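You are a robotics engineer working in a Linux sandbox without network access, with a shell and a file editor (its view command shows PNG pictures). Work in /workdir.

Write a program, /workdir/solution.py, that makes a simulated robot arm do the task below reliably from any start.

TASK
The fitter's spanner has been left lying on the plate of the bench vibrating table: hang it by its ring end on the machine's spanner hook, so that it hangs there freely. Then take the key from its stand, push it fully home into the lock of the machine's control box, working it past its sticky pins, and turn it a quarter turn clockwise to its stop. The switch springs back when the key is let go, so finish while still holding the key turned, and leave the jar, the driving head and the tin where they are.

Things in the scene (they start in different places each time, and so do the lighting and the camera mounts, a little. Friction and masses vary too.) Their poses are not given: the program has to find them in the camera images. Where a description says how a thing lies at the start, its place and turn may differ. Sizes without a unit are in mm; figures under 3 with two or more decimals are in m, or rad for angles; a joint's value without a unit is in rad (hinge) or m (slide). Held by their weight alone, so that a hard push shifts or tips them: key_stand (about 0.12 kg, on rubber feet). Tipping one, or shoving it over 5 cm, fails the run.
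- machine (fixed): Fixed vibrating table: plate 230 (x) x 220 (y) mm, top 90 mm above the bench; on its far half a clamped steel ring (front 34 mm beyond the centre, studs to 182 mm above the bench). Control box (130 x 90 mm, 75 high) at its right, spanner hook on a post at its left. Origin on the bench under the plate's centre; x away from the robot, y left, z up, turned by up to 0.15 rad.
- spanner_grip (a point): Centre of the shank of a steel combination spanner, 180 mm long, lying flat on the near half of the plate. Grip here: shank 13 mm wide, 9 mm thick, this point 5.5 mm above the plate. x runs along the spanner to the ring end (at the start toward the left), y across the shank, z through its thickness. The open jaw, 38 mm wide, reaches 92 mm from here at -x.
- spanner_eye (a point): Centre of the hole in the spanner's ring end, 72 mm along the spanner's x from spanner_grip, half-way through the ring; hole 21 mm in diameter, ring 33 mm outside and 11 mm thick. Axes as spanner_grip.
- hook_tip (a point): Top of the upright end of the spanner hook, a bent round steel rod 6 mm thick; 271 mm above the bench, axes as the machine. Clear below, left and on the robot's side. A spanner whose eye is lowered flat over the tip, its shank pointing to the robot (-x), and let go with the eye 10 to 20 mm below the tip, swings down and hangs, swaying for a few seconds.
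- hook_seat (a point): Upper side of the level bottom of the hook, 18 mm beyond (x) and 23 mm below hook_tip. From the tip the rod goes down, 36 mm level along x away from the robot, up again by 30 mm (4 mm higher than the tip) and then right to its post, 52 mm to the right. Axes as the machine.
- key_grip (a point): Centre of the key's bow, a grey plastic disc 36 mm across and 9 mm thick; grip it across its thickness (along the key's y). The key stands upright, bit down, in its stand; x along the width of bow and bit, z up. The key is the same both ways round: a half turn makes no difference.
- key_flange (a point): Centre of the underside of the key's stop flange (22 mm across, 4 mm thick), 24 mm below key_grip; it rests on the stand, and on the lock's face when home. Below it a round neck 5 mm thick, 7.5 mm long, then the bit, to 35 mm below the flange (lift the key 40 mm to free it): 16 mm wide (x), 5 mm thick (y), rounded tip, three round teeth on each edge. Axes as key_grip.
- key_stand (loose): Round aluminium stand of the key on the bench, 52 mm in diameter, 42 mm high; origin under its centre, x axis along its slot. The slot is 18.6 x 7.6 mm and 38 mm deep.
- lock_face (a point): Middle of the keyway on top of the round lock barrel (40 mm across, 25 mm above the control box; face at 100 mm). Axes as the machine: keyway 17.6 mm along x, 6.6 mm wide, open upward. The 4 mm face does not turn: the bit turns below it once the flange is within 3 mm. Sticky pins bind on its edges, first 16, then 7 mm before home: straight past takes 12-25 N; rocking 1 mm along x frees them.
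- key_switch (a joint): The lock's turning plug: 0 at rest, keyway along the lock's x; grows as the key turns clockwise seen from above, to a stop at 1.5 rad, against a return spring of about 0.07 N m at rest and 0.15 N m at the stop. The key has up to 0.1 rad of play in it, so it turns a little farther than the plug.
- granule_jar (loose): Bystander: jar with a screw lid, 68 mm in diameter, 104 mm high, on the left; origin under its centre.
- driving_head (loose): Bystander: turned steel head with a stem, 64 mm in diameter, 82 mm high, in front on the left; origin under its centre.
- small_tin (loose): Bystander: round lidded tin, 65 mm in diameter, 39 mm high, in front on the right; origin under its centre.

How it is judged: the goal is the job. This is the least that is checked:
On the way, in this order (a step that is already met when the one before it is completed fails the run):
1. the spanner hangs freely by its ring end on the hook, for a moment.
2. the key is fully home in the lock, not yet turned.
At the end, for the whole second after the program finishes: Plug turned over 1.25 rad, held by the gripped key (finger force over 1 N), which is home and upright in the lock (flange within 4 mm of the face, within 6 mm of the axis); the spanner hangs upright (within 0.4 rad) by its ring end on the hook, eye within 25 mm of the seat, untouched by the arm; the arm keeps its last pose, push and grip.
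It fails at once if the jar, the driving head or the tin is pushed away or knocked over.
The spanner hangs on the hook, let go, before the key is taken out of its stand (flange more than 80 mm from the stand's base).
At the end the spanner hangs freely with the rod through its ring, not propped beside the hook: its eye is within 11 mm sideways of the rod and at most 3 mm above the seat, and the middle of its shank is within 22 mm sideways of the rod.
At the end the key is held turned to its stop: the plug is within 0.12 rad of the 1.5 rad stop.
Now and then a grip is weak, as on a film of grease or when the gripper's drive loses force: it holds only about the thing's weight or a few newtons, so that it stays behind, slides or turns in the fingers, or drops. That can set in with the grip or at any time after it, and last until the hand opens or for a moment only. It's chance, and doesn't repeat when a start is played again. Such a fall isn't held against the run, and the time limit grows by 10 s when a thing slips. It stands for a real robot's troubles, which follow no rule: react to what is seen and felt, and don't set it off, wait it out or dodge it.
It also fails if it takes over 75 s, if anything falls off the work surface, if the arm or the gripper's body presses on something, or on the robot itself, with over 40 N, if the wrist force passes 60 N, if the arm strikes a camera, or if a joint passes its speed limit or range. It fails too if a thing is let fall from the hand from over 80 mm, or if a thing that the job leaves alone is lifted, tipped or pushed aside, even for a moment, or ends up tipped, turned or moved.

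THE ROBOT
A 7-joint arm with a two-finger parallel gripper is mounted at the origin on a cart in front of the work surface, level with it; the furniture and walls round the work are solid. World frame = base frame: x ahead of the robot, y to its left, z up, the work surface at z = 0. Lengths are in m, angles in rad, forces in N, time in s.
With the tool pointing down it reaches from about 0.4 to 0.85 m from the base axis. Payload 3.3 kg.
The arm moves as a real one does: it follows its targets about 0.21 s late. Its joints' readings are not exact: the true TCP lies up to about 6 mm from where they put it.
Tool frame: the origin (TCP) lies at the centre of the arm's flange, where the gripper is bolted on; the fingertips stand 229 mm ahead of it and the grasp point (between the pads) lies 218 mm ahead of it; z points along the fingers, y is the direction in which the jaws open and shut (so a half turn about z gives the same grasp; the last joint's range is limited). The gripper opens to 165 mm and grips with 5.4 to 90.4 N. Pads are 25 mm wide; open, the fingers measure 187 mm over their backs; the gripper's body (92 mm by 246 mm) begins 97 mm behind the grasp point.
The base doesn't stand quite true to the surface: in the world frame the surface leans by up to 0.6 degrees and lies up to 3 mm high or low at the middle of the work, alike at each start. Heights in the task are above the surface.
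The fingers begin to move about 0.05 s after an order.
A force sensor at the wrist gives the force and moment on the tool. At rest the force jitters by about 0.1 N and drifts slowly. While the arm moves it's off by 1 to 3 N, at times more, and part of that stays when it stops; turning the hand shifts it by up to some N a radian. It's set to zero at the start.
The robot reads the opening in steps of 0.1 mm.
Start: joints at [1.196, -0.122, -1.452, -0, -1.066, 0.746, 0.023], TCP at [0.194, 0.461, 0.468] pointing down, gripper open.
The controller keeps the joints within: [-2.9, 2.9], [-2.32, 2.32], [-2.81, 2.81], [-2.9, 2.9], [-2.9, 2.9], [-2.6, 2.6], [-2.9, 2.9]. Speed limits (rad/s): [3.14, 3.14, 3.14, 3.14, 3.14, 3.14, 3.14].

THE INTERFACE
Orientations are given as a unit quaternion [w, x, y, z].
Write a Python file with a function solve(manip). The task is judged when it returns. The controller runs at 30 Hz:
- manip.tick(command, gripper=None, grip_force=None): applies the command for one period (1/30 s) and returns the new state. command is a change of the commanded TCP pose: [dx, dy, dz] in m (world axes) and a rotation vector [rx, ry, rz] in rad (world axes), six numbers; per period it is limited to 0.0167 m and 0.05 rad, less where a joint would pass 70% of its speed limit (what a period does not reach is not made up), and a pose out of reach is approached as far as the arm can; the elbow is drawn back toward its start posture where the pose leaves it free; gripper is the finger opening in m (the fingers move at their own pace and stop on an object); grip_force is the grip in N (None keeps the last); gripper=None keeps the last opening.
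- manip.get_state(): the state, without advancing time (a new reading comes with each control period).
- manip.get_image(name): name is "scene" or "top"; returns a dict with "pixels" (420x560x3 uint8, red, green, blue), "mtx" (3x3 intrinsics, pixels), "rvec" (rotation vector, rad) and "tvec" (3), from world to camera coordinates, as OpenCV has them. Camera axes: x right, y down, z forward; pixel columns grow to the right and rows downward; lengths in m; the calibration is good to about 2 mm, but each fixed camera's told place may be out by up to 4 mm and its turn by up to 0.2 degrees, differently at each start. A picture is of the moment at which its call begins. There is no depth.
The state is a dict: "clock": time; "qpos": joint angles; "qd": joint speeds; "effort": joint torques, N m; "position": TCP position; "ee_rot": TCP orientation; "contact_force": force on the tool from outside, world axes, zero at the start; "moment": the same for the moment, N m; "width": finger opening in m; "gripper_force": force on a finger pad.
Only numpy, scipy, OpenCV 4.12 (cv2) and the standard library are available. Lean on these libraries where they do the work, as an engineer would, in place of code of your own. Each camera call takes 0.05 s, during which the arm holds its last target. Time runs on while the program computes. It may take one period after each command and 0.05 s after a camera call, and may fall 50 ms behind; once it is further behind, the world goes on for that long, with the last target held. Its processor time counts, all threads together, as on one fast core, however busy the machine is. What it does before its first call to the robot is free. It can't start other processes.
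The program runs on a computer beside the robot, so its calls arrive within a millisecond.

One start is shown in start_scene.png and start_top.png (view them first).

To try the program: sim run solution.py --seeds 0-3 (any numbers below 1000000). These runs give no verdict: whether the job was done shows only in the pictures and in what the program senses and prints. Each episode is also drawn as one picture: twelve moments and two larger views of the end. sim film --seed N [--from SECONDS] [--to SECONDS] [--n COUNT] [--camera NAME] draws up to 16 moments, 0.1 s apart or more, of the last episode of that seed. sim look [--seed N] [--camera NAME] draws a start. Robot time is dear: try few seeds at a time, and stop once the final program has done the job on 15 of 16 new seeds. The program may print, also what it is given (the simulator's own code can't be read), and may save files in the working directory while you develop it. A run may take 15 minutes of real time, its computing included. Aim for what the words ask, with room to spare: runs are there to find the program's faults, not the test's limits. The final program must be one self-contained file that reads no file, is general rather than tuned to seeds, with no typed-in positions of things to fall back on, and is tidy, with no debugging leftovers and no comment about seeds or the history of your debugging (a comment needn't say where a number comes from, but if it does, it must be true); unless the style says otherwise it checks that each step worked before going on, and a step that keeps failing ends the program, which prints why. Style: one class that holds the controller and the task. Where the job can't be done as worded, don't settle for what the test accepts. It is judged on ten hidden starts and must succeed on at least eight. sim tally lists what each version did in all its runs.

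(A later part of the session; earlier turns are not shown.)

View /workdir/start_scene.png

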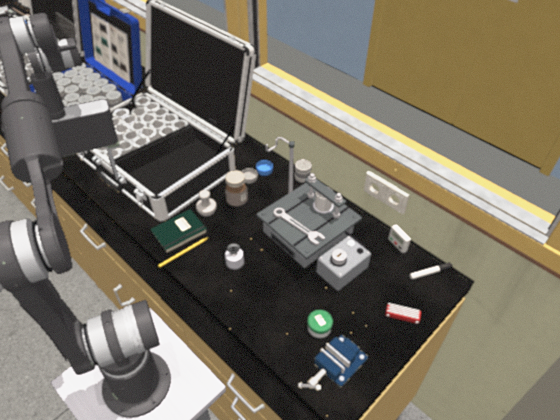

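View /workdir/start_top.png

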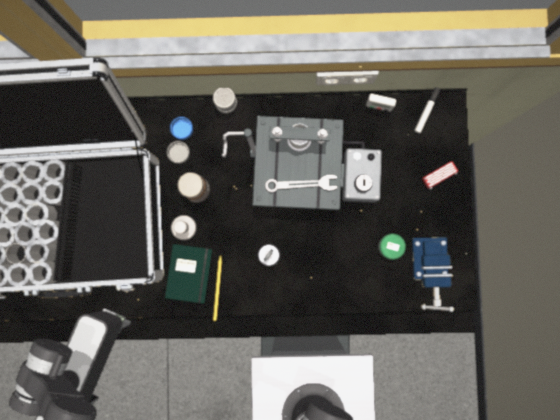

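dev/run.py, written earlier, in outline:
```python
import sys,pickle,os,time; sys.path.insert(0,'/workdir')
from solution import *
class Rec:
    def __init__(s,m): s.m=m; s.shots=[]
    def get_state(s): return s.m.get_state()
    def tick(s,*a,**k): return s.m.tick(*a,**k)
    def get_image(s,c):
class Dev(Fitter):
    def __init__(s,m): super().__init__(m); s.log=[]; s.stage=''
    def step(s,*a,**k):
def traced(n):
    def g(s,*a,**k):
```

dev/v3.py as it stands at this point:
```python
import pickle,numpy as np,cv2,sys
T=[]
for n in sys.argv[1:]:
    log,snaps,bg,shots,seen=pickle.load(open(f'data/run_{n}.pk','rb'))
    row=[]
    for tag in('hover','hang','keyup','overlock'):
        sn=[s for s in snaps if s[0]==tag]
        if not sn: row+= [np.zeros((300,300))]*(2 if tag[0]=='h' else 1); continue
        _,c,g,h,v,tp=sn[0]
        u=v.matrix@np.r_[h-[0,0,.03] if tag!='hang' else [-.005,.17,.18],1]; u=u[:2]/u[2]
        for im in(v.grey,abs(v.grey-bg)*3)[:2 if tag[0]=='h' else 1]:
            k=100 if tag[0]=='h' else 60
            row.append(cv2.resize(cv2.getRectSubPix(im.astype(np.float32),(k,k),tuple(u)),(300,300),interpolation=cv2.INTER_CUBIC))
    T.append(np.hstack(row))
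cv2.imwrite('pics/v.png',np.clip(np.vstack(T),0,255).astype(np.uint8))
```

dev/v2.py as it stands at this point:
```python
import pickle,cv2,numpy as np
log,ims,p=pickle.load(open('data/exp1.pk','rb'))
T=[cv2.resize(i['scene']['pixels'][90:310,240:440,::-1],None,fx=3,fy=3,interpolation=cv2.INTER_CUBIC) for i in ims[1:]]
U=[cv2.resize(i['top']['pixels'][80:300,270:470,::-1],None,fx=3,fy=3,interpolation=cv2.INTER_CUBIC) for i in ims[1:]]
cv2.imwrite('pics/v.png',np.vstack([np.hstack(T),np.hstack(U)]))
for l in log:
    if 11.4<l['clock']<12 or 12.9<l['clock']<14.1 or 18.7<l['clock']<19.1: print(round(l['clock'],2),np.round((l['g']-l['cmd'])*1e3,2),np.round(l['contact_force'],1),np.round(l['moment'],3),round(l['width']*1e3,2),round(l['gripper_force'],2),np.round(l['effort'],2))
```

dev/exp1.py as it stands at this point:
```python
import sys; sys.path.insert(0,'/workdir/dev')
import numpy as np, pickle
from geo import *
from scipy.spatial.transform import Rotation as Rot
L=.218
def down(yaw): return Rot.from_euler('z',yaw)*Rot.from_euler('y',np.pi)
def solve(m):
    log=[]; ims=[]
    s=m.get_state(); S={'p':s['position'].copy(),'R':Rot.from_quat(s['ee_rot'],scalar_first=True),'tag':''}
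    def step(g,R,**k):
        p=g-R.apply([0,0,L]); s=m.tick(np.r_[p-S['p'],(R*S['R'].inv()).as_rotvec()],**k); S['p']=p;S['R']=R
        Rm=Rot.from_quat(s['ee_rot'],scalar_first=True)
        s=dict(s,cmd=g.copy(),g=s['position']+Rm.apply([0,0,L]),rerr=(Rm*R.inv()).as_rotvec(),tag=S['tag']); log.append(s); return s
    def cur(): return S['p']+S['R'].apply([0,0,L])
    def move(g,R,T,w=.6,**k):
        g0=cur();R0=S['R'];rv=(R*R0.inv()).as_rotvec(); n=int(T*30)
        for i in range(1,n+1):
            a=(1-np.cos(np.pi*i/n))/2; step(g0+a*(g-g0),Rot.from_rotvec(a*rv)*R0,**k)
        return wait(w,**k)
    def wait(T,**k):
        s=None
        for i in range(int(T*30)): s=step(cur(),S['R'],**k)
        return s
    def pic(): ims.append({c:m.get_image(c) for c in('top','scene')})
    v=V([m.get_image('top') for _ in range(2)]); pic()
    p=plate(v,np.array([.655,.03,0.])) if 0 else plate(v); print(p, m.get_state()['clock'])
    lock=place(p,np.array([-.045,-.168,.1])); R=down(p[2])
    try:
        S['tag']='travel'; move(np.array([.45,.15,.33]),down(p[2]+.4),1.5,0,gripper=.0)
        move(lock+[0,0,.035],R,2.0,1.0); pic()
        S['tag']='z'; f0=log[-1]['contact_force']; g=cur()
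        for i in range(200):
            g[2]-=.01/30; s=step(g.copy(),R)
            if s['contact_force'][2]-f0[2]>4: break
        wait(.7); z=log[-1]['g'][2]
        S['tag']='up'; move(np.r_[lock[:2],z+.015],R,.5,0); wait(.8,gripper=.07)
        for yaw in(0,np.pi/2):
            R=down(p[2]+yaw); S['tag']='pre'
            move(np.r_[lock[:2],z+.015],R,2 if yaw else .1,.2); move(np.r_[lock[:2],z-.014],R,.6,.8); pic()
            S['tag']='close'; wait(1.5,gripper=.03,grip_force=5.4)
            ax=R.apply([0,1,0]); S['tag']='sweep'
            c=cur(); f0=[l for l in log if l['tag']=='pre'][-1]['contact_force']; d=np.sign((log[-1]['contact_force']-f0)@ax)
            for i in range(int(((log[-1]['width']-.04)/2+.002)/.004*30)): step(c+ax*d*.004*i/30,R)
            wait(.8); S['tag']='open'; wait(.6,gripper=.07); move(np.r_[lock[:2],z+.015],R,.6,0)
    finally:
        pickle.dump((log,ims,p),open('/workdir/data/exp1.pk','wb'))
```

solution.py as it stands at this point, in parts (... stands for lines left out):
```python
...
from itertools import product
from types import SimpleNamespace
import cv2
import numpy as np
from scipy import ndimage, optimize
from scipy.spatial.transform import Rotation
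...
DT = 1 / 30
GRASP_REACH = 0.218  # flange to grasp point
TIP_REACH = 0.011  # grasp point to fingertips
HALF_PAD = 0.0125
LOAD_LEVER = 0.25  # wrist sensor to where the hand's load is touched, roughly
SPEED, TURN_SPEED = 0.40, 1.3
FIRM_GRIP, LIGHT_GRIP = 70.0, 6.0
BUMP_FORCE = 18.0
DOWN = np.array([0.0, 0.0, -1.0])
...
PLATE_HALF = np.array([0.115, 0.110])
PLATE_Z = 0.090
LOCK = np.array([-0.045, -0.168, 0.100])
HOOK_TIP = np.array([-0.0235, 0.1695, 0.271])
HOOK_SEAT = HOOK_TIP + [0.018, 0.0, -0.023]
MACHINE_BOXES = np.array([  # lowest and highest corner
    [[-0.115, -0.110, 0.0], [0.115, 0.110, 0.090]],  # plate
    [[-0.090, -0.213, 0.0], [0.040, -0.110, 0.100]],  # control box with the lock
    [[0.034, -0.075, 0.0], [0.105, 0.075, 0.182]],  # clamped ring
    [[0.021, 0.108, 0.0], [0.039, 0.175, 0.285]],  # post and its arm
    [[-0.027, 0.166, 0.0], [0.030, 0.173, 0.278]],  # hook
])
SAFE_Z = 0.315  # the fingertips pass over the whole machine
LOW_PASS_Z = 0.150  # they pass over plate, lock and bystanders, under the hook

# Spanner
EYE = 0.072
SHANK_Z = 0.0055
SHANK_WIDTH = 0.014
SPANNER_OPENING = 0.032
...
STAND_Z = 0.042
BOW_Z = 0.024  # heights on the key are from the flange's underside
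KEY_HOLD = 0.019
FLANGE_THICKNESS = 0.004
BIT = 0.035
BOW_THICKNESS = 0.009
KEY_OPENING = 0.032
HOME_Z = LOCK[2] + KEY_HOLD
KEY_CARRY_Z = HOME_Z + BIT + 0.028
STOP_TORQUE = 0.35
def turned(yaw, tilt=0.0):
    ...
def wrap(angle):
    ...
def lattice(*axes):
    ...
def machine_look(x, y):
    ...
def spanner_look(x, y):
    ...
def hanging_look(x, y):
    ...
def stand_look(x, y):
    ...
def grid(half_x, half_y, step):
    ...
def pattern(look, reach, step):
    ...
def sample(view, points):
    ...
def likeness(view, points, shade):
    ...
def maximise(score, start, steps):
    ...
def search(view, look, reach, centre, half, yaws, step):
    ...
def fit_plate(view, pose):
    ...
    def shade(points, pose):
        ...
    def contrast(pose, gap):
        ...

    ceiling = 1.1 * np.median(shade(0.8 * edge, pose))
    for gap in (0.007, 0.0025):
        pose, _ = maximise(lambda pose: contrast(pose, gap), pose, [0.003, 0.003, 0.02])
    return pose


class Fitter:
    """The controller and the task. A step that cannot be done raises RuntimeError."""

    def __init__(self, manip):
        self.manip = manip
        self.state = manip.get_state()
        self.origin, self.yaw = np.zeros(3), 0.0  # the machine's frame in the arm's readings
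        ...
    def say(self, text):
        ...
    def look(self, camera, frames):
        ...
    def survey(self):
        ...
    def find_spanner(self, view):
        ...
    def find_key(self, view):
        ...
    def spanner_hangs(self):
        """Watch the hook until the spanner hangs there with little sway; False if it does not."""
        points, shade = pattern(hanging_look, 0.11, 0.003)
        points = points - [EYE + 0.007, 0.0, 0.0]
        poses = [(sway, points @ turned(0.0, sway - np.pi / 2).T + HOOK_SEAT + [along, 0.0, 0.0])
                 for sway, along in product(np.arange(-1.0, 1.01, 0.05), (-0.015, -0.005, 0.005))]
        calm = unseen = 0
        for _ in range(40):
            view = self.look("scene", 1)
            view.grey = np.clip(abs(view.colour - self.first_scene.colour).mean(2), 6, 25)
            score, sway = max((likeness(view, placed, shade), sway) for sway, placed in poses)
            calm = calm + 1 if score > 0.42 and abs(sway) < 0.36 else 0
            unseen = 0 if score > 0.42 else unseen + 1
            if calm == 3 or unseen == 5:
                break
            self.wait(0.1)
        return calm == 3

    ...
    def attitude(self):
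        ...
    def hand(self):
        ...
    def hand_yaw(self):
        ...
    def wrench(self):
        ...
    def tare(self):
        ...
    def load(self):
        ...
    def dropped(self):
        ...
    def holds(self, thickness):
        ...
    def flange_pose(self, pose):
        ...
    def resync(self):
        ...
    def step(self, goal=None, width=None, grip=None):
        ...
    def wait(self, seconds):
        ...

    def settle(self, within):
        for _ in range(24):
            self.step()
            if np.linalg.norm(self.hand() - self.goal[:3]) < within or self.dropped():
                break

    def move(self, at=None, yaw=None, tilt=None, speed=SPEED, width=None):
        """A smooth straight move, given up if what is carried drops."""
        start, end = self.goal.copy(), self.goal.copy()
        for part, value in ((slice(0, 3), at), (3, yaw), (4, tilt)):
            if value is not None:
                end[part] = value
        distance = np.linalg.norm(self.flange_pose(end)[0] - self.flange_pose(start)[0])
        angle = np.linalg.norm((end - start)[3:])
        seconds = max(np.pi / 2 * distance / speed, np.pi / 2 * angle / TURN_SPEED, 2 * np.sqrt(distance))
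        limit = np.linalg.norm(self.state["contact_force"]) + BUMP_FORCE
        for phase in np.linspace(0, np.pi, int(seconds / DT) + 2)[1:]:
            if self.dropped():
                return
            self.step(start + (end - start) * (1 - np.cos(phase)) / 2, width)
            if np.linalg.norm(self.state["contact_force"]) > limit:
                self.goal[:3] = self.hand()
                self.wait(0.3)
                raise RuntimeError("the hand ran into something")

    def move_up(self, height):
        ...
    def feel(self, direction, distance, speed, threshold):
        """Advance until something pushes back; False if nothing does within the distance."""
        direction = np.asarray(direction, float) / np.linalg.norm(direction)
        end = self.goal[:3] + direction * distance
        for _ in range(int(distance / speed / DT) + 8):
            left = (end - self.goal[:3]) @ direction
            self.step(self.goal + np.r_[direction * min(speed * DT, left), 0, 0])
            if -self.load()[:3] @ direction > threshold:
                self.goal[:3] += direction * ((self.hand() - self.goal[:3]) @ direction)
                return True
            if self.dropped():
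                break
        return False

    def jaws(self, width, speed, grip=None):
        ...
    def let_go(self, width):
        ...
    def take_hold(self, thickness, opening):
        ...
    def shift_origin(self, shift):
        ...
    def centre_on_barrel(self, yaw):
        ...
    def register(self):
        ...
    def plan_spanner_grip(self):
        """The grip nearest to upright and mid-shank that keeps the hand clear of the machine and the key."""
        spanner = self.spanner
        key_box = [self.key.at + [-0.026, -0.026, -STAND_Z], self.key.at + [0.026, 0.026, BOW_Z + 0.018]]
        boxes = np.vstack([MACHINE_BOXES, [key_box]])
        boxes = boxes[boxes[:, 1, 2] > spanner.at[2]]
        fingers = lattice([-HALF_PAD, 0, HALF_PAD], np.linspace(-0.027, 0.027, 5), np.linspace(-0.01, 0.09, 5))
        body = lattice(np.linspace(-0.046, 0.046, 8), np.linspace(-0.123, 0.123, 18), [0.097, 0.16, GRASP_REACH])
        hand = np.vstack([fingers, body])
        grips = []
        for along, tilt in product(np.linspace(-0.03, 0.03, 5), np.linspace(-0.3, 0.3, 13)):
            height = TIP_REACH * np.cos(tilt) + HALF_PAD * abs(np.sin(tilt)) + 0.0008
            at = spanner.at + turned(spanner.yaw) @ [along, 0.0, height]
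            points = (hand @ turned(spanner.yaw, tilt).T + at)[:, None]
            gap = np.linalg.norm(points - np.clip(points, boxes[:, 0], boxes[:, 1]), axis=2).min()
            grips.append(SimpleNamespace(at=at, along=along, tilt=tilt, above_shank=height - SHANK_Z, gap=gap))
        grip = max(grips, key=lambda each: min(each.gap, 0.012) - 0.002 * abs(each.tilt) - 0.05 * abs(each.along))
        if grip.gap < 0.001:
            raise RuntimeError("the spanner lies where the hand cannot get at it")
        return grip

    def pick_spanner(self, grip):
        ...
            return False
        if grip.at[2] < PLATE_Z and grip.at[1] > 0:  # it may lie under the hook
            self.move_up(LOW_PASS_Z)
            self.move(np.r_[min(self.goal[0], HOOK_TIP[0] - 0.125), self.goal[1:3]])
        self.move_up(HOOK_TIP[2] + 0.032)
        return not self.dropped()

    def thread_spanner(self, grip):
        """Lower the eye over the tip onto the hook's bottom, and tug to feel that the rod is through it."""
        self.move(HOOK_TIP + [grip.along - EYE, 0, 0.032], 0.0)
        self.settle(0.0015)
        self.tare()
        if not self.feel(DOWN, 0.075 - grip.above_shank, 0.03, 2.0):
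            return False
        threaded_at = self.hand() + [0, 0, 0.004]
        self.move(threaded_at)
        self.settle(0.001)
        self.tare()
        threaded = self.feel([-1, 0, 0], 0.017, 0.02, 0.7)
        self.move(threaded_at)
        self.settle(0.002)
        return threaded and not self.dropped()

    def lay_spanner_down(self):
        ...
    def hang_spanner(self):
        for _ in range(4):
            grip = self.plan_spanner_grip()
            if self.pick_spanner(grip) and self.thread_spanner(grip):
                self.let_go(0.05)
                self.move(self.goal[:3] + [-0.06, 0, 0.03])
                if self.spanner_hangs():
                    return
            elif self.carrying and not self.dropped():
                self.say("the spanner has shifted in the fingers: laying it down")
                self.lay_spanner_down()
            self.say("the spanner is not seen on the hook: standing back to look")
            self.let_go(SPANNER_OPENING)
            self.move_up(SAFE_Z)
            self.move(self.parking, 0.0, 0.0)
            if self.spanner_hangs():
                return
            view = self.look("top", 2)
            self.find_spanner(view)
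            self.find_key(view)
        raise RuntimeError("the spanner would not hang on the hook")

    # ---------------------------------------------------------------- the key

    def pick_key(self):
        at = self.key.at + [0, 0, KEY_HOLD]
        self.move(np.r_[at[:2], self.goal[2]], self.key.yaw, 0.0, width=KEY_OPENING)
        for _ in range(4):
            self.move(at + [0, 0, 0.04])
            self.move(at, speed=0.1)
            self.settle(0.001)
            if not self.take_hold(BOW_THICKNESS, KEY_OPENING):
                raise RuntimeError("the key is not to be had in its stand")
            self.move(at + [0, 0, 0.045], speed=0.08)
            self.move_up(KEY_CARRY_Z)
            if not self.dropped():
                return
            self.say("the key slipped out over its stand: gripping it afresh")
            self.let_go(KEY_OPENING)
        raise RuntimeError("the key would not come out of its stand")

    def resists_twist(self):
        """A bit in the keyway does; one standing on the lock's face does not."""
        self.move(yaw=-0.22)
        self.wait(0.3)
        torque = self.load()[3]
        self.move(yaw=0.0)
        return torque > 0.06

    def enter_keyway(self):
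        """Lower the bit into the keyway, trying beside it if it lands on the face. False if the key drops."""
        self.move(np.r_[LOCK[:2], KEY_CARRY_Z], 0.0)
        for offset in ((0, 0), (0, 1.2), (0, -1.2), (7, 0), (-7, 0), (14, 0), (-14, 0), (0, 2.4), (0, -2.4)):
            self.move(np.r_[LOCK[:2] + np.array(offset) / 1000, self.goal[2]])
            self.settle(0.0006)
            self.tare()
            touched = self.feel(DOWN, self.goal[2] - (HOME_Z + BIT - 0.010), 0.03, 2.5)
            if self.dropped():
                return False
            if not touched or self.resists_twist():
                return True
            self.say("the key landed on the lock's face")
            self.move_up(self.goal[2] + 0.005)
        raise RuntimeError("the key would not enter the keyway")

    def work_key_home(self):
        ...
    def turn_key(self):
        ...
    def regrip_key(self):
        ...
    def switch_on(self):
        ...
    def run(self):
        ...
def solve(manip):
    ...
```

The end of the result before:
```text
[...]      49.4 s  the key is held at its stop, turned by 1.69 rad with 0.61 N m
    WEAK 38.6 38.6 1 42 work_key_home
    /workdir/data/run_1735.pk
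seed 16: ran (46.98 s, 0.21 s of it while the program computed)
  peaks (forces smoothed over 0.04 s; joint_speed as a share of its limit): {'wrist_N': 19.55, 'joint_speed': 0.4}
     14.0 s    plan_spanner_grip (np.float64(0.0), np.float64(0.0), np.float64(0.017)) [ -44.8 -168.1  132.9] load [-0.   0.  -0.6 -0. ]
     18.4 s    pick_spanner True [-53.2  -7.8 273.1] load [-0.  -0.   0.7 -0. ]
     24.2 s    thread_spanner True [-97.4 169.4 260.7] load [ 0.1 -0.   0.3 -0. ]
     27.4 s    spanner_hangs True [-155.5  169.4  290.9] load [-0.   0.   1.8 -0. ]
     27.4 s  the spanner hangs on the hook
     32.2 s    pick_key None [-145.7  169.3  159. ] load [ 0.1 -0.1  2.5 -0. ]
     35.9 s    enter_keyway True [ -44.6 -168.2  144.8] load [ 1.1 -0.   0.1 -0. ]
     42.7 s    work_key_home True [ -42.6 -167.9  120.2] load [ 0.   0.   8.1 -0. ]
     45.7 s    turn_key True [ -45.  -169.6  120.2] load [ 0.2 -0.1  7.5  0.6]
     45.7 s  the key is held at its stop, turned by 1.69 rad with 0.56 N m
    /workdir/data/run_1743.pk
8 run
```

```bash
cd /workdir; cat > dev/hg.py <<'E'
import sys; sys.path.insert(0,'/workdir')
from solution import *
import pickle
T=[]
for n in sys.argv[1:]:
    log,_,_,shots,seen=pickle.load(open(f'data/run_{n}.pk','rb'))
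    sc=[(t,i) for c,t,i in shots if c=='scene']; B=np.mean([i['pixels'] for t,i in sc[:3]],0); i=sc[0][1]
    M=i['mtx']@np.c_[cv2.Rodrigues(np.asarray(i['rvec']))[0],np.ravel(i['tvec'])]@seen['scene']
    points, shade = pattern(hanging_look, 0.11, 0.003); points = points - [EYE + 0.007, 0.0, 0.0]
    poses = [(sway,al, points @ turned(0.0, sway - np.pi / 2).T + HOOK_SEAT + [al, 0.0, 0.0]) for sway, al in product(np.arange(-1.0, 1.01, 0.05), (-0.015, -0.005, 0.005))]
    row=[]
    for t,i in sc[3:11]:
        v=SimpleNamespace(grey=np.clip(abs(i['pixels']-B).mean(2),6,25),matrix=M)
        s,sw,al,P=max(((likeness(v,p,shade),sw,al,p) for sw,al,p in poses),key=lambda e:e[0])
        u=M@np.r_[-.005,.17,.18,1]; u=u[:2]/u[2]
        im=cv2.resize(cv2.getRectSubPix(i['pixels'],(80,80),tuple(u)),(240,240),interpolation=cv2.INTER_CUBIC)[...,::-1].copy()
        q=P[shade>0][::6]@M[:,:3].T+M[:,3]; q=((q[:,:2]/q[:,2:]-u)*3+120).astype(int)
        for a in q: cv2.circle(im,tuple(map(int,a)),0,(0,0,255))
        cv2.putText(im,'%.1f sw%.2f s%.2f'%(t,sw,s),(3,232),0,.5,(0,255,0)); row.append(im)
    row+=[row[0]*0]*(8-len(row)); T.append(np.hstack(row))
cv2.imwrite('pics/v.png',np.vstack(T))
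E
python3 dev/hg.py 1682 1735 1679 1743; ls -t pics | head -12
```

View /workdir/pics/v.png

```text
v.png
film_35_16.png
film_35_15.png
film_35_14.png
film_35_13.png
film_35_12.png
film_35_11.png
film_35_10.png
film_35_8.png
p.png
v3.png
film_27_9.png
```

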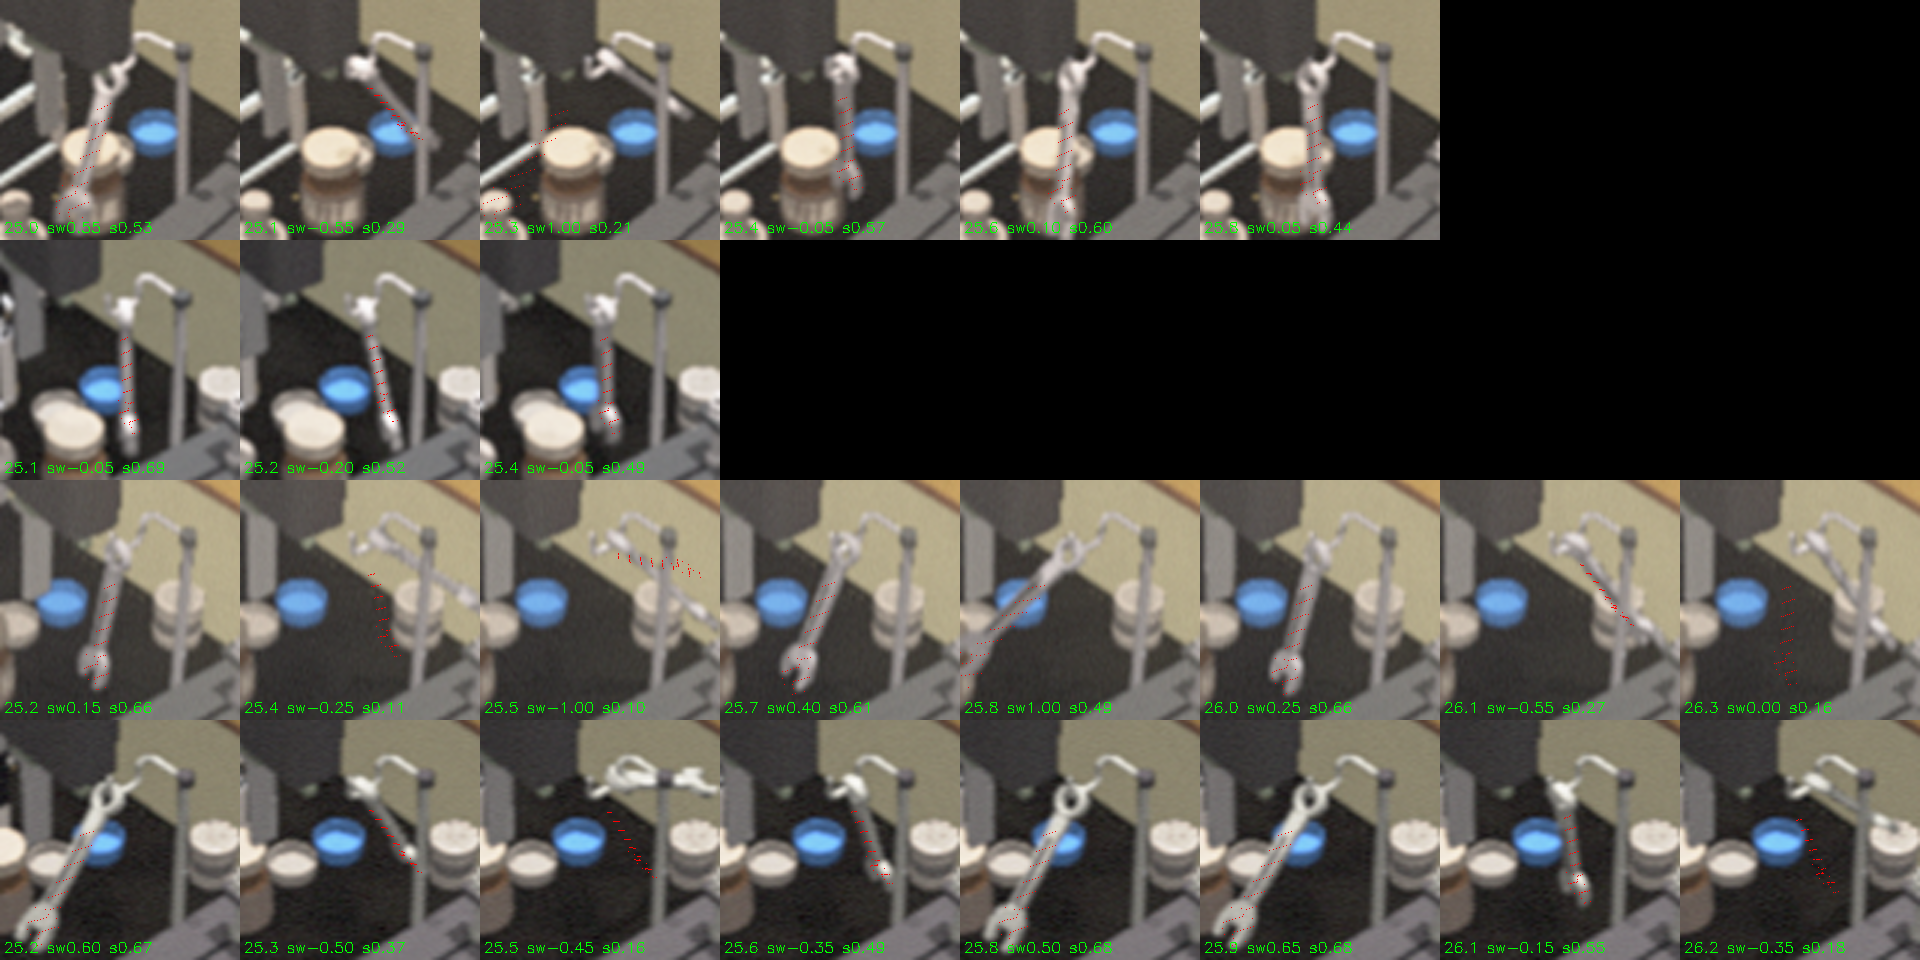

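```bash
cd /workdir; python3 - <<'E'
s=open('solution.py').read()
def rep(a,b):
    global s
    assert s.count(a)==1,(s.count(a),a); s=s.replace(a,b)
rep('''            if calm == 3 or unseen == 5:
                break
            self.wait(0.1)
        return calm == 3''','''            if calm == 5 or unseen == 5:
                break
            self.wait(0.1)
        return calm == 5''')
rep('''                self.move(self.goal[:3] + [-0.06, 0, 0.03])
''','''                self.move(self.goal[:3] + [-0.06, 0, 0.03])
                self.wait(1.0)
''')
rep('''SAFE_Z = 0.315''','''HUNG_SPANNER_BOX = np.array([[-0.030, 0.150, 0.0], [0.020, 0.190, 0.260]])
CLEARANCE = 0.012
SAFE_Z = 0.315''')
rep('''class Fitter:''','''def hand_gap(at, yaw, tilt, boxes):
    """Least distance from the part-open fingers and the gripper's body to any of the boxes."""
    fingers = lattice([-HALF_PAD, 0, HALF_PAD], np.linspace(-0.027, 0.027, 5), np.linspace(-0.01, 0.09, 5))
    body = lattice(np.linspace(-0.046, 0.046, 8), np.linspace(-0.123, 0.123, 18), [0.097, 0.16, GRASP_REACH])
    points = (np.vstack([fingers, body]) @ turned(yaw, tilt).T + at)[:, None]
    return np.linalg.norm(points - np.clip(points, boxes[:, 0], boxes[:, 1]), axis=2).min()


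class Fitter:''')
rep('''        fingers = lattice([-HALF_PAD, 0, HALF_PAD], np.linspace(-0.027, 0.027, 5), np.linspace(-0.01, 0.09, 5))
        body = lattice(np.linspace(-0.046, 0.046, 8), np.linspace(-0.123, 0.123, 18), [0.097, 0.16, GRASP_REACH])
        hand = np.vstack([fingers, body])
''','')
rep('''            points = (hand @ turned(spanner.yaw, tilt).T + at)[:, None]
            gap = np.linalg.norm(points - np.clip(points, boxes[:, 0], boxes[:, 1]), axis=2).min()
''','''            gap = min(hand_gap(at, spanner.yaw, tilt, boxes), CLEARANCE)
''')
rep("min(each.gap, 0.012) - 0.002","each.gap - 0.002")
a=s.index("    def pick_key"); b=s.index("    def resists_twist")
s=s[:a]+'''    def pick_key(self):
        at = self.key.at + [0, 0, KEY_HOLD]
        boxes = np.vstack([MACHINE_BOXES, [HUNG_SPANNER_BOX]])
        # Where there is no room to grip it squarely, the closing jaws turn the key.
        yaw = max(self.key.yaw + np.linspace(-0.4, 0.4, 9),
                  key=lambda yaw: min(hand_gap(at, yaw, 0.0, boxes), CLEARANCE) - 0.002 * abs(yaw - self.key.yaw))
        self.move(np.r_[at[:2], self.goal[2]], yaw, 0.0, width=KEY_OPENING)
        self.move(at + [0, 0, 0.04])
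        for _ in range(4):
            self.move(at, speed=0.1)
            self.settle(0.001)
            if not self.take_hold(BOW_THICKNESS, KEY_OPENING):
                raise RuntimeError("the key is not to be had in its stand")
            self.tare()
            for height, speed in ((at[2] + BIT + 0.010, 0.08), (KEY_CARRY_Z, SPEED)):
                self.move(np.r_[at[:2], height], speed=speed, unless=lambda: not self.holds(BOW_THICKNESS))
            if self.holds(BOW_THICKNESS):
                return
            self.say("the grip on the key has failed: standing it back to grip it afresh")
            if not self.dropped():
                self.goal[2] = self.hand()[2]
                self.feel(DOWN, self.goal[2] - at[2], 0.05, 4.0)
            self.let_go(KEY_OPENING)
        raise RuntimeError("the key would not come out of its stand")

'''+s[b:]
rep('''speed=SPEED, width=None):
        """A smooth straight move, given up if what is carried drops."""''','''speed=SPEED, width=None, unless=None):
        """A smooth straight move, given up if what is carried drops or unless() comes true."""''')
rep('''            if self.dropped():
                return
            self.step(start''','''            if self.dropped() or (unless and unless()):
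                return
            self.step(start''')
open('solution.py','w').write(s)
E
cat > dev/inj.py <<'E'
import sys; sys.path.insert(0,'/workdir'); sys.path.insert(0,'/workdir/dev')
import run; from run import *
class Faulty(Rec):
    """opens the fingers for a moment when cond(f) first holds"""
    cond=None; n=0; done=False; ticks=9; extra=.004
    def tick(s,c,gripper=None,grip_force=None):
        f=s.f
        if not s.done and s.cond and f.log and type(s).cond(f): s.done=True; s.n=s.ticks; s.w=f.state['width']; print('INJECT',f.state['clock'],f.hand().round(3))
        if s.n>0:
            s.n-=1; gripper=s.w+s.extra if s.n else 0.0
        return s.m.tick(c,gripper=gripper,grip_force=grip_force)
def drop(cond,**k): return lambda m: run.solve(m,Dev,type('F',(Faulty,),dict(cond=staticmethod(cond),**k)))
E
H="import sys; sys.path.insert(0,'/workdir/dev')
from inj import *"
echo "$H
solve=drop(lambda f: f.stage=='thread_spanner' and f.hand()[1]>.15,ticks=12,extra=.02)" > dev/i_drop.py
echo "$H
class P(Dev):
    first=True
    def plan_spanner_grip(s):
        g=Dev.plan_spanner_grip(s)
        if s.first:
            t=.9*np.sign(s.spanner.yaw); g.tilt=t; g.at[2]=.09+.011*np.cos(t)+.0125*abs(np.sin(t))+.001
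        return g
    def thread_spanner(s,g):
        if s.first: s.first=False; s.move(tilt=0.0)
        return Dev.thread_spanner(s,g)
def solve(m): run.solve(m,P)" > dev/i_pitch.py
echo "$H
class P(Dev):
    def pick_key(s):
        s.key.at[:2]+=turned(s.key.yaw)[:2,0]*.006
        return Dev.pick_key(s)
class F(Faulty):
    cond=staticmethod(lambda f: f.stage=='pick_key' and f.carrying and f.hand()[2]>.08); ticks=3; extra=.0006
def solve(m): run.solve(m,P,F)" > dev/i_key.py
(sim run dev/i_drop.py --seeds 5; sim run dev/i_pitch.py --seeds 3; sim run dev/i_key.py --seeds 2) > o.txt 2>&1; grep -v -E "printed" o.txt | cut -c1-170
```

```text
seed 5: ran (42.63 s, 0.24 s of it while the program computed)
  peaks (forces smoothed over 0.04 s; joint_speed as a share of its limit): {'wrist_N': 14.48, 'joint_speed': 0.48}
      0.0 s    namespace(at=array([-0.06354115, -0.00377205,  0.09      ]), yaw=np.float64(1.2544979292567033), score=np.float64(0.9026741943707055))
     14.1 s    plan_spanner_grip (np.float64(0.0), np.float64(0.0), 0.012) [ -44.8 -168.4  133.1] load [-0.1 -0.   0.2  0. ]
     18.5 s    pick_spanner True [-61.9  -3.3 273.8] load [ 0.  -0.  -0.1 -0. ]
    INJECT 19.9083 [-0.094  0.152  0.302]
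     20.5 s    thread_spanner False [-95.7 169.2 303. ] load [ 0.   0.  -0.2  0. ]
     20.5 s  the spanner is not seen on the hook: standing back to look
     23.5 s    spanner_hangs True [-492.6  376.7  314.9] load [-0.   0.  -0.2  0. ]
     23.5 s  the spanner hangs on the hook
     29.6 s    pick_key None [-163.6   34.3  159.1] load [ 0.2  0.  -0.1  0. ]
     32.8 s    enter_keyway True [ -44.7 -168.2  144.9] load [ 0.7 -0.1 -0.4  0. ]
     38.4 s    work_key_home True [ -42.4 -168.4  120. ] load [-2.6  0.6  7.9 -0. ]
     41.3 s    turn_key True [ -44.9 -169.7  120.1] load [ 0.1 -0.6  6.   0.6]
     41.3 s  the key is held at its stop, turned by 1.68 rad with 0.61 N m
    WEAK 20.0 20.5 16 0 thread_spanner
    /workdir/data/run_1860.pk
seed 5 drawn, picture: /workdir/pics/film_36_5.png
1 run
seed 3: stopped at 15.42 s: the arm or the gripper's body pressed on something with over 40 N (gripper body/arm wrist3 on machine_c22) (15.42 s, 0.23 s of it while the pr
  peaks (forces smoothed over 0.04 s; joint_speed as a share of its limit): {'wrist_N': 41.47, 'joint_speed': 0.62}
      0.0 s    namespace(at=array([-0.06315711, -0.00204359,  0.09      ]), yaw=np.float64(1.3373155270912775), score=np.float64(0.8999586954521825))
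     14.1 s    plan_spanner_grip (np.float64(0.0), np.float64(0.0), 0.012) [ -45.1 -168.8  132.9] load [ 0.  -0.   0.3  0. ]
    /workdir/data/run_1879.pk
seed 3 drawn, picture: /workdir/pics/film_37_3.png
1 run
seed 2: ran (55.42 s, 0.25 s of it while the program computed)
  peaks (forces smoothed over 0.04 s; joint_speed as a share of its limit): {'wrist_N': 20.38, 'joint_speed': 0.48}
      0.0 s    namespace(at=array([-0.05451162,  0.00893344,  0.09      ]), yaw=np.float64(1.2619558581077444), score=np.float64(0.8927599302647519))
     14.2 s    plan_spanner_grip (np.float64(0.0), np.float64(0.0), 0.012) [ -44.8 -168.2  133.3] load [-0.  -0.   0.1 -0. ]
     18.6 s    pick_spanner True [-52.4   9.5 273.4] load [0.  0.  0.4 0. ]
     23.9 s    thread_spanner True [-97.1 169.3 261.1] load [ 0.1  0.  -0.1 -0. ]
     27.6 s    spanner_hangs True [-155.3  169.2  291.2] load [-0.   0.   1.2  0. ]
     27.6 s  the spanner hangs on the hook
    INJECT 31.6167 [-0.208  0.055  0.081]
     31.7 s  the grip on the key has failed: standing it back to grip it afresh
     35.4 s    pick_key None [-207.2   55.8  159.1] load [ 0.1  0.   1.1 -0. ]
     39.1 s  the key landed on the lock's face
     41.5 s  the key landed on the lock's face
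     43.6 s  the key landed on the lock's face
     45.4 s    enter_keyway True [ -37.9 -168.1  144.9] load [ 0.   0.  -0.1 -0. ]
     51.1 s    work_key_home True [ -36.4 -168.7  120.6] load [-4.1  0.6  9.5 -0. ]
     54.1 s    turn_key True [ -46.1 -175.9  120.7] load [-0.  -0.2  5.8  0.6]
     54.1 s  the key is held at its stop, turned by 1.69 rad with 0.56 N m
    WEAK 31.7 31.7 2 0 pick_key
    /workdir/data/run_1892.pk
seed 2 drawn, picture: /workdir/pics/film_38_2.png
1 run
```

```bash
cd /workdir; python3 dev/hg.py 1860; sim film --seed 5 --from 19.8 --to 21.3 --n 12 --camera scene
```

View /workdir/pics/film_36_5.png

```text
picture: /workdir/pics/part_0_5.png
```

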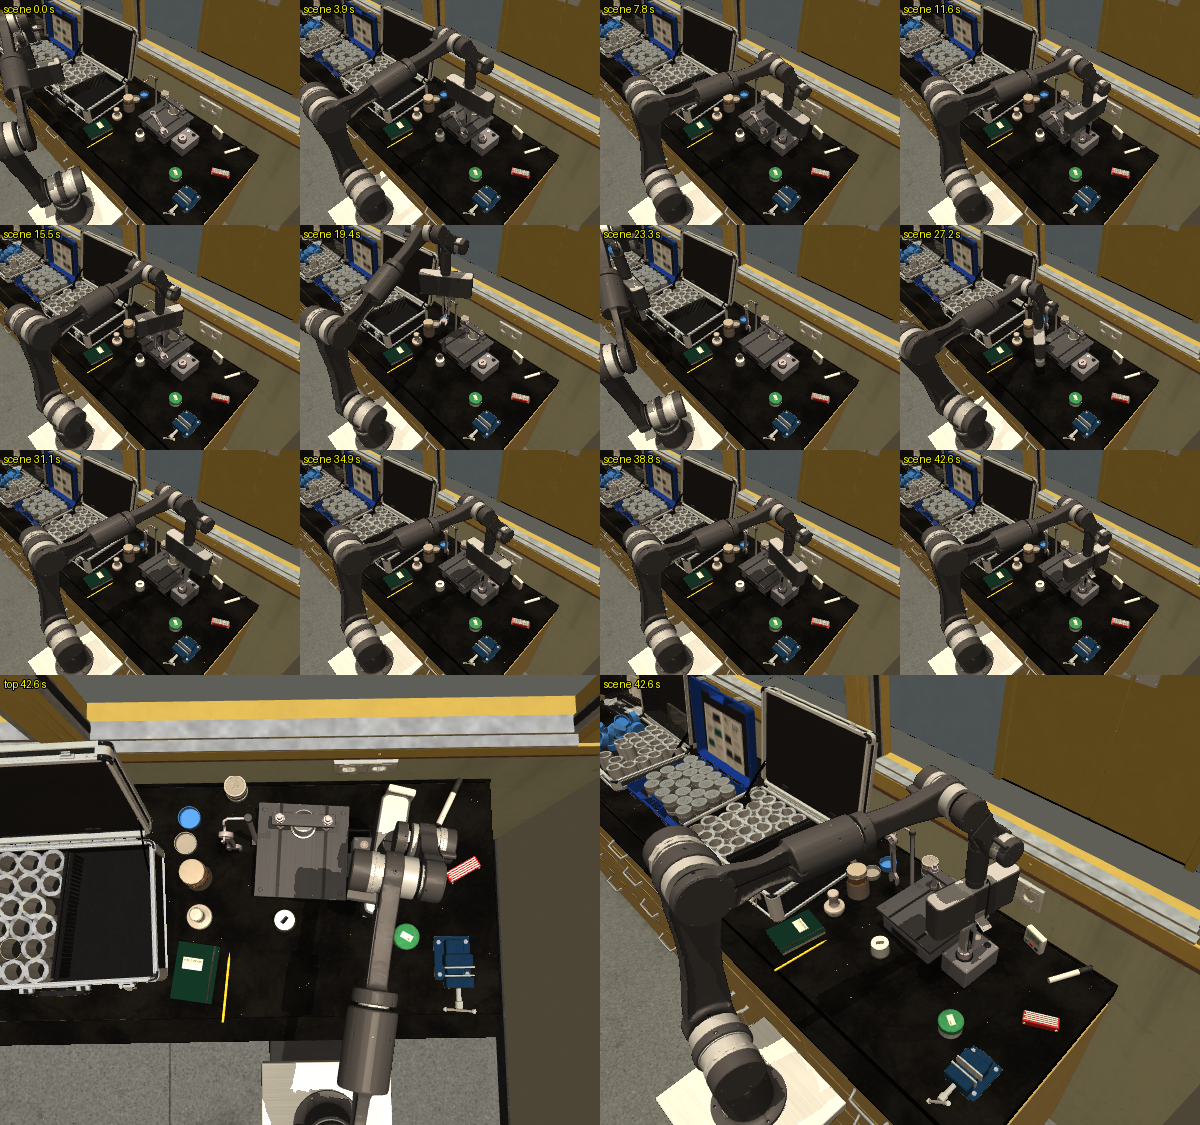

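```bash
cd /workdir; sed -i 's/((0, 0), (0, 1.2), (0, -1.2), (7, 0), (-7, 0), (14, 0), (-14, 0), (0, 2.4), (0, -2.4))/((0, 0), (6, 0), (-6, 0), (0, 1.2), (0, -1.2), (13, 0), (-13, 0), (0, 2.4), (0, -2.4))/' solution.py
sed -i 's/>.15,/>.075,/' dev/i_drop.py; sed -i 's/t=.9\*np/t=-.9*np/' dev/i_pitch.py
(sim run dev/i_drop.py --seeds 4,5,6; sim run dev/i_pitch.py --seeds 3,4) > o.txt 2>&1; grep -v -E "printed" o.txt | cut -c1-190
```

```text
seed 4: ran (63.71 s, 0.82 s of it while the program computed)
  peaks (forces smoothed over 0.04 s; joint_speed as a share of its limit): {'wrist_N': 19.97, 'joint_speed': 0.48}
      0.0 s    namespace(at=array([-0.03498558, -0.00046349,  0.09      ]), yaw=np.float64(-1.7305737543839426), score=np.float64(0.8895036942184856))
     14.0 s    plan_spanner_grip (np.float64(0.0), np.float64(0.0), 0.012) [ -44.5 -168.6  133.4] load [-0.  -0.   0.3 -0. ]
     18.5 s    pick_spanner True [-33.3  -0.4 275.2] load [ 0.  -0.  -0.2 -0. ]
    INJECT 19.7 [-0.062  0.077  0.303]
     20.5 s    thread_spanner False [-92.9 158.7 303.2] load [-0.  -0.1  0.3 -0. ]
     20.5 s  the spanner is not seen on the hook: standing back to look
     23.7 s    spanner_hangs False [-520.1  373.1  315.3] load [ 0.  -0.3 -0.5 -0. ]
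     23.7 s    namespace(at=array([-0.09241494,  0.24936017,  0.        ]), yaw=np.float64(-2.6178417611911518), score=np.float64(0.8315217447341318))
     23.7 s    plan_spanner_grip (np.float64(0.03), np.float64(0.15), 0.012) [-520.1  373.1  315.3] load [ 0.  -0.3 -0.5 -0. ]
     33.8 s    pick_spanner True [-146.3  233.3  276.9] load [-0.3 -0.  -0.4  0. ]
     40.8 s    thread_spanner True [-66.3 168.7 263.5] load [ 0.7 -0.1  0.2 -0. ]
     43.8 s    spanner_hangs True [-126.2  168.7  292.7] load [ 4.2 -0.2  2.4  0. ]
     43.8 s  the spanner hangs on the hook
     49.1 s    pick_key None [-195.6  -71.5  159.5] load [ 0.1 -0.  -1.3  0. ]
     52.5 s    enter_keyway True [ -43.6 -168.2  145.6] load [ 2.1  0.   0.5 -0. ]
     59.5 s    work_key_home True [ -41.2 -168.5  120.6] load [-0.6  0.3  7.1 -0. ]
     62.4 s    turn_key True [ -45.  -170.9  120.6] load [ 0.4 -0.2  6.3  0.6]
     62.4 s  the key is held at its stop, turned by 1.68 rad with 0.59 N m
    WEAK 19.8 20.3 16 0 thread_spanner
    /workdir/data/run_1967.pk
seed 5: ran (57.58 s, 0.88 s of it while the program computed)
  peaks (forces smoothed over 0.04 s; joint_speed as a share of its limit): {'wrist_N': 14.14, 'joint_speed': 0.49}
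      0.0 s    namespace(at=array([-0.06354115, -0.00377205,  0.09      ]), yaw=np.float64(1.2544979292567033), score=np.float64(0.9026741943707055))
     14.1 s    plan_spanner_grip (np.float64(0.0), np.float64(0.0), 0.012) [ -44.8 -168.4  133. ] load [-0.1  0.1  0.1  0. ]
     18.5 s    pick_spanner True [-61.9  -3.3 273.8] load [ 0.  -0.  -0.3 -0. ]
    INJECT 19.4 [-0.079  0.076  0.302]
     20.2 s    thread_spanner False [-97.1 168.7 303.1] load [ 0.  -0.1  0.2 -0. ]
     20.2 s  the spanner is not seen on the hook: standing back to look
     23.2 s    spanner_hangs False [-492.5  376.7  314.9] load [ 0.  -0.2 -0.  -0. ]
     23.2 s    namespace(at=array([-0.09957137,  0.21071949,  0.        ]), yaw=np.float64(0.1631087511399798), score=np.float64(0.8363050384557704))
     23.2 s    plan_spanner_grip (np.float64(0.0), np.float64(0.0), 0.012) [-492.5  376.7  314.9] load [ 0.  -0.2 -0.  -0. ]
     31.1 s    pick_spanner True [-146.1  209.9  276.3] load [ 0.4  0.5 -1.6  0. ]
     35.4 s    thread_spanner True [-97.2 169.3 260.1] load [ 0.   0.   0.2 -0. ]
     39.5 s    spanner_hangs True [-155.3  169.2  290.3] load [-0.1 -0.   1.7 -0. ]
     39.5 s  the spanner hangs on the hook
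     44.4 s    pick_key None [-163.6   34.3  159.1] load [ 0.2 -0.1 -0.6 -0. ]
     47.7 s    enter_keyway True [ -44.7 -168.2  144.9] load [ 0.7 -0.  -0.   0. ]
     53.3 s    work_key_home True [ -42.5 -168.4  120. ] load [-0.   0.   8.6  0. ]
     56.2 s    turn_key True [ -44.8 -169.6  120.1] load [ 0.2 -0.5  8.3  0.6]
     56.2 s  the key is held at its stop, turned by 1.67 rad with 0.57 N m
    WEAK 19.5 20.0 16 0 thread_spanner
    /workdir/data/run_1968.pk
seed 6: ran (61.24 s, 0.81 s of it while the program computed)
  peaks (forces smoothed over 0.04 s; joint_speed as a share of its limit): {'wrist_N': 13.49, 'joint_speed': 0.51}
      0.0 s    namespace(at=array([-0.07903537,  0.01078668,  0.09      ]), yaw=np.float64(1.4882633854343634), score=np.float64(0.9073289711380607))
     14.1 s    plan_spanner_grip (np.float64(0.0), np.float64(0.0), 0.012) [ -44.9 -168.2  132.8] load [ 0.  -0.   0.4 -0. ]
     18.5 s    pick_spanner True [-77.   10.8 273. ] load [-0.   0.   0.5  0. ]
    INJECT 19.5333 [-0.087  0.075  0.302]
     20.3 s    thread_spanner False [-96.5 162.5 302.5] load [ 0.  -0.1 -0.3 -0. ]
     20.3 s  the spanner is not seen on the hook: standing back to look
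     23.5 s    spanner_hangs False [-474.8  439.7  314.7] load [-0.  -0.3  0.  -0. ]
     23.5 s    namespace(at=array([-0.04298363,  0.16962912,  0.        ]), yaw=np.float64(-2.732571517167901), score=np.float64(0.8367688970781005))
     23.5 s    plan_spanner_grip (np.float64(0.03), np.float64(0.15), 0.012) [-474.8  439.7  314.7] load [-0.  -0.3  0.  -0. ]
     32.7 s    pick_spanner True [-146.6  156.4  275.7] load [-0.2 -0.2 -0.3 -0. ]
     39.4 s    thread_spanner True [-67.5 169.7 262.1] load [0.  0.  0.1 0. ]
     42.9 s    spanner_hangs True [-125.9  169.2  292. ] load [-0.4 -0.   1.1  0. ]
     42.9 s  the spanner hangs on the hook
     48.1 s    pick_key None [-220.1  -73.9  158.9] load [ 0.1 -0.   0.1  0. ]
     51.3 s    enter_keyway True [ -45.1 -168.2  144.6] load [-0.  -0.  -0.3  0. ]
     56.9 s    work_key_home True [ -43.3 -168.5  120.2] load [-1.   0.4  9.4 -0. ]
     59.9 s    turn_key True [ -44.9 -169.   120.2] load [-0.1 -0.5  8.1  0.6]
     59.9 s  the key is held at its stop, turned by 1.69 rad with 0.60 N m
    WEAK 19.6 20.1 16 0 thread_spanner
    /workdir/data/run_1969.pk
seed 4 drawn, picture: /workdir/pics/film_41_4.png
seed 5 drawn, picture: /workdir/pics/film_41_5.png
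seed 6 drawn, picture: /workdir/pics/film_41_6.png
3 run
seed 3: ran (70.11 s, 0.44 s of it while the program computed)
  peaks (forces smoothed over 0.04 s; joint_speed as a share of its limit): {'wrist_N': 18.59, 'joint_speed': 0.6}
      0.0 s    namespace(at=array([-0.06315711, -0.00204359,  0.09      ]), yaw=np.float64(1.3373155270912775), score=np.float64(0.8999586954521825))
     14.1 s    plan_spanner_grip (np.float64(0.0), np.float64(0.0), 0.012) [ -45.1 -168.8  132.9] load [-0.  -0.   0.4 -0. ]
     18.5 s    pick_spanner True [-62.4  -2.3 272.5] load [-0.1 -0.4  0.6 -0. ]
     24.2 s    thread_spanner False [-95.7 169.3 235.1] load [-0.  -0.   0.1  0. ]
     24.2 s  the spanner has shifted in the fingers: laying it down
     30.6 s    lay_spanner_down None [-55.2  -0.3 108. ] load [-0.   0.1  0.4  0. ]
     30.6 s  the spanner is not seen on the hook: standing back to look
     34.9 s    spanner_hangs False [-428.2  479.   314.8] load [-0.1 -0.   1.5  0. ]
     34.9 s    namespace(at=array([-0.05359576, -0.00872315,  0.09      ]), yaw=np.float64(1.563982351021604), score=np.float64(0.9009802640132607))
     34.9 s    plan_spanner_grip (np.float64(0.0), np.float64(0.0), 0.012) [-428.2  479.   314.8] load [-0.1 -0.   1.5  0. ]
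     41.6 s    pick_spanner True [-51.7  -9.2 273.3] load [ 0.   0.   0.8 -0. ]
     47.5 s    thread_spanner True [-97.  169.4 258.8] load [ 0.  0. -0. -0.]
     51.0 s    spanner_hangs True [-155.5  169.3  289.1] load [-0.   0.   1.4  0. ]
     51.0 s  the spanner hangs on the hook
     55.8 s    pick_key None [-175.9   38.3  158.9] load [ 0.1 -0.1 -1.8 -0. ]
     59.0 s    enter_keyway True [ -44.8 -168.2  144.8] load [ 0.8  0.  -0.   0. ]
     65.8 s    work_key_home True [ -42.7 -167.7  120.3] load [-0.9 -0.1  8.3 -0. ]
     68.8 s    turn_key True [ -44.9 -169.6  120.4] load [ 0.  -0.3  7.4  0.6]
     68.8 s  the key is held at its stop, turned by 1.69 rad with 0.61 N m
    WEAK 43.1 43.1 2 14 thread_spanner
    /workdir/data/run_2016.pk
seed 4: ran (71.12 s, 0.4 s of it while the program computed)
  peaks (forces smoothed over 0.04 s; joint_speed as a share of its limit): {'wrist_N': 19.35, 'joint_speed': 0.59}
      0.0 s    namespace(at=array([-0.03498558, -0.00046349,  0.09      ]), yaw=np.float64(-1.7305737543839426), score=np.float64(0.8895036942184856))
     14.0 s    plan_spanner_grip (np.float64(0.0), np.float64(0.0), 0.012) [ -44.5 -168.6  133.4] load [-0.   0.   0.3 -0. ]
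     18.5 s    pick_spanner True [-36.1   0.6 273.7] load [-0.1 -0.7  0.4  0. ]
     24.5 s    thread_spanner False [-95.2 169.3 235.7] load [ 0.  -0.  -0.2 -0. ]
     24.5 s  the spanner has shifted in the fingers: laying it down
     30.9 s    lay_spanner_down None [-5.480e+01 -1.000e-01  1.086e+02] load [-0.  -0.   0.5  0. ]
     30.9 s  the spanner is not seen on the hook: standing back to look
     35.2 s    spanner_hangs False [-520.3  373.   315.4] load [-0.2  0.4  1.9  0. ]
     35.2 s    namespace(at=array([-0.05215299,  0.00788714,  0.09      ]), yaw=np.float64(1.5557298637838866), score=np.float64(0.8962017975779589))
     35.2 s    plan_spanner_grip (np.float64(0.0), np.float64(0.0), 0.012) [-520.3  373.   315.4] load [-0.2  0.4  1.9  0. ]
     41.9 s    pick_spanner True [-50.2   8.  275.1] load [ 0.  -0.   1.1  0. ]
     47.5 s    thread_spanner True [-96.3 169.6 262. ] load [ 0.2  0.1 -0.3 -0. ]
     50.3 s    spanner_hangs True [-154.6  169.2  292. ] load [-0.   0.   1.7 -0. ]
     50.3 s  the spanner hangs on the hook
     55.5 s    pick_key None [-195.6  -71.5  159.5] load [ 0.1 -0.  -0.6  0. ]
     58.9 s    enter_keyway True [ -43.7 -168.3  145.6] load [1.9 0.  0.5 0. ]
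     66.9 s    work_key_home True [ -41.4 -168.1  120.6] load [-0.1  0.1  6.5  0. ]
     69.8 s    turn_key True [ -45.  -170.7  120.6] load [ 0.5 -0.2  6.3  0.6]
     69.8 s  the key is held at its stop, turned by 1.68 rad with 0.59 N m
    /workdir/data/run_2017.pk
seed 3 drawn, picture: /workdir/pics/film_43_3.png
seed 4 drawn, picture: /workdir/pics/film_43_4.png
2 run
```

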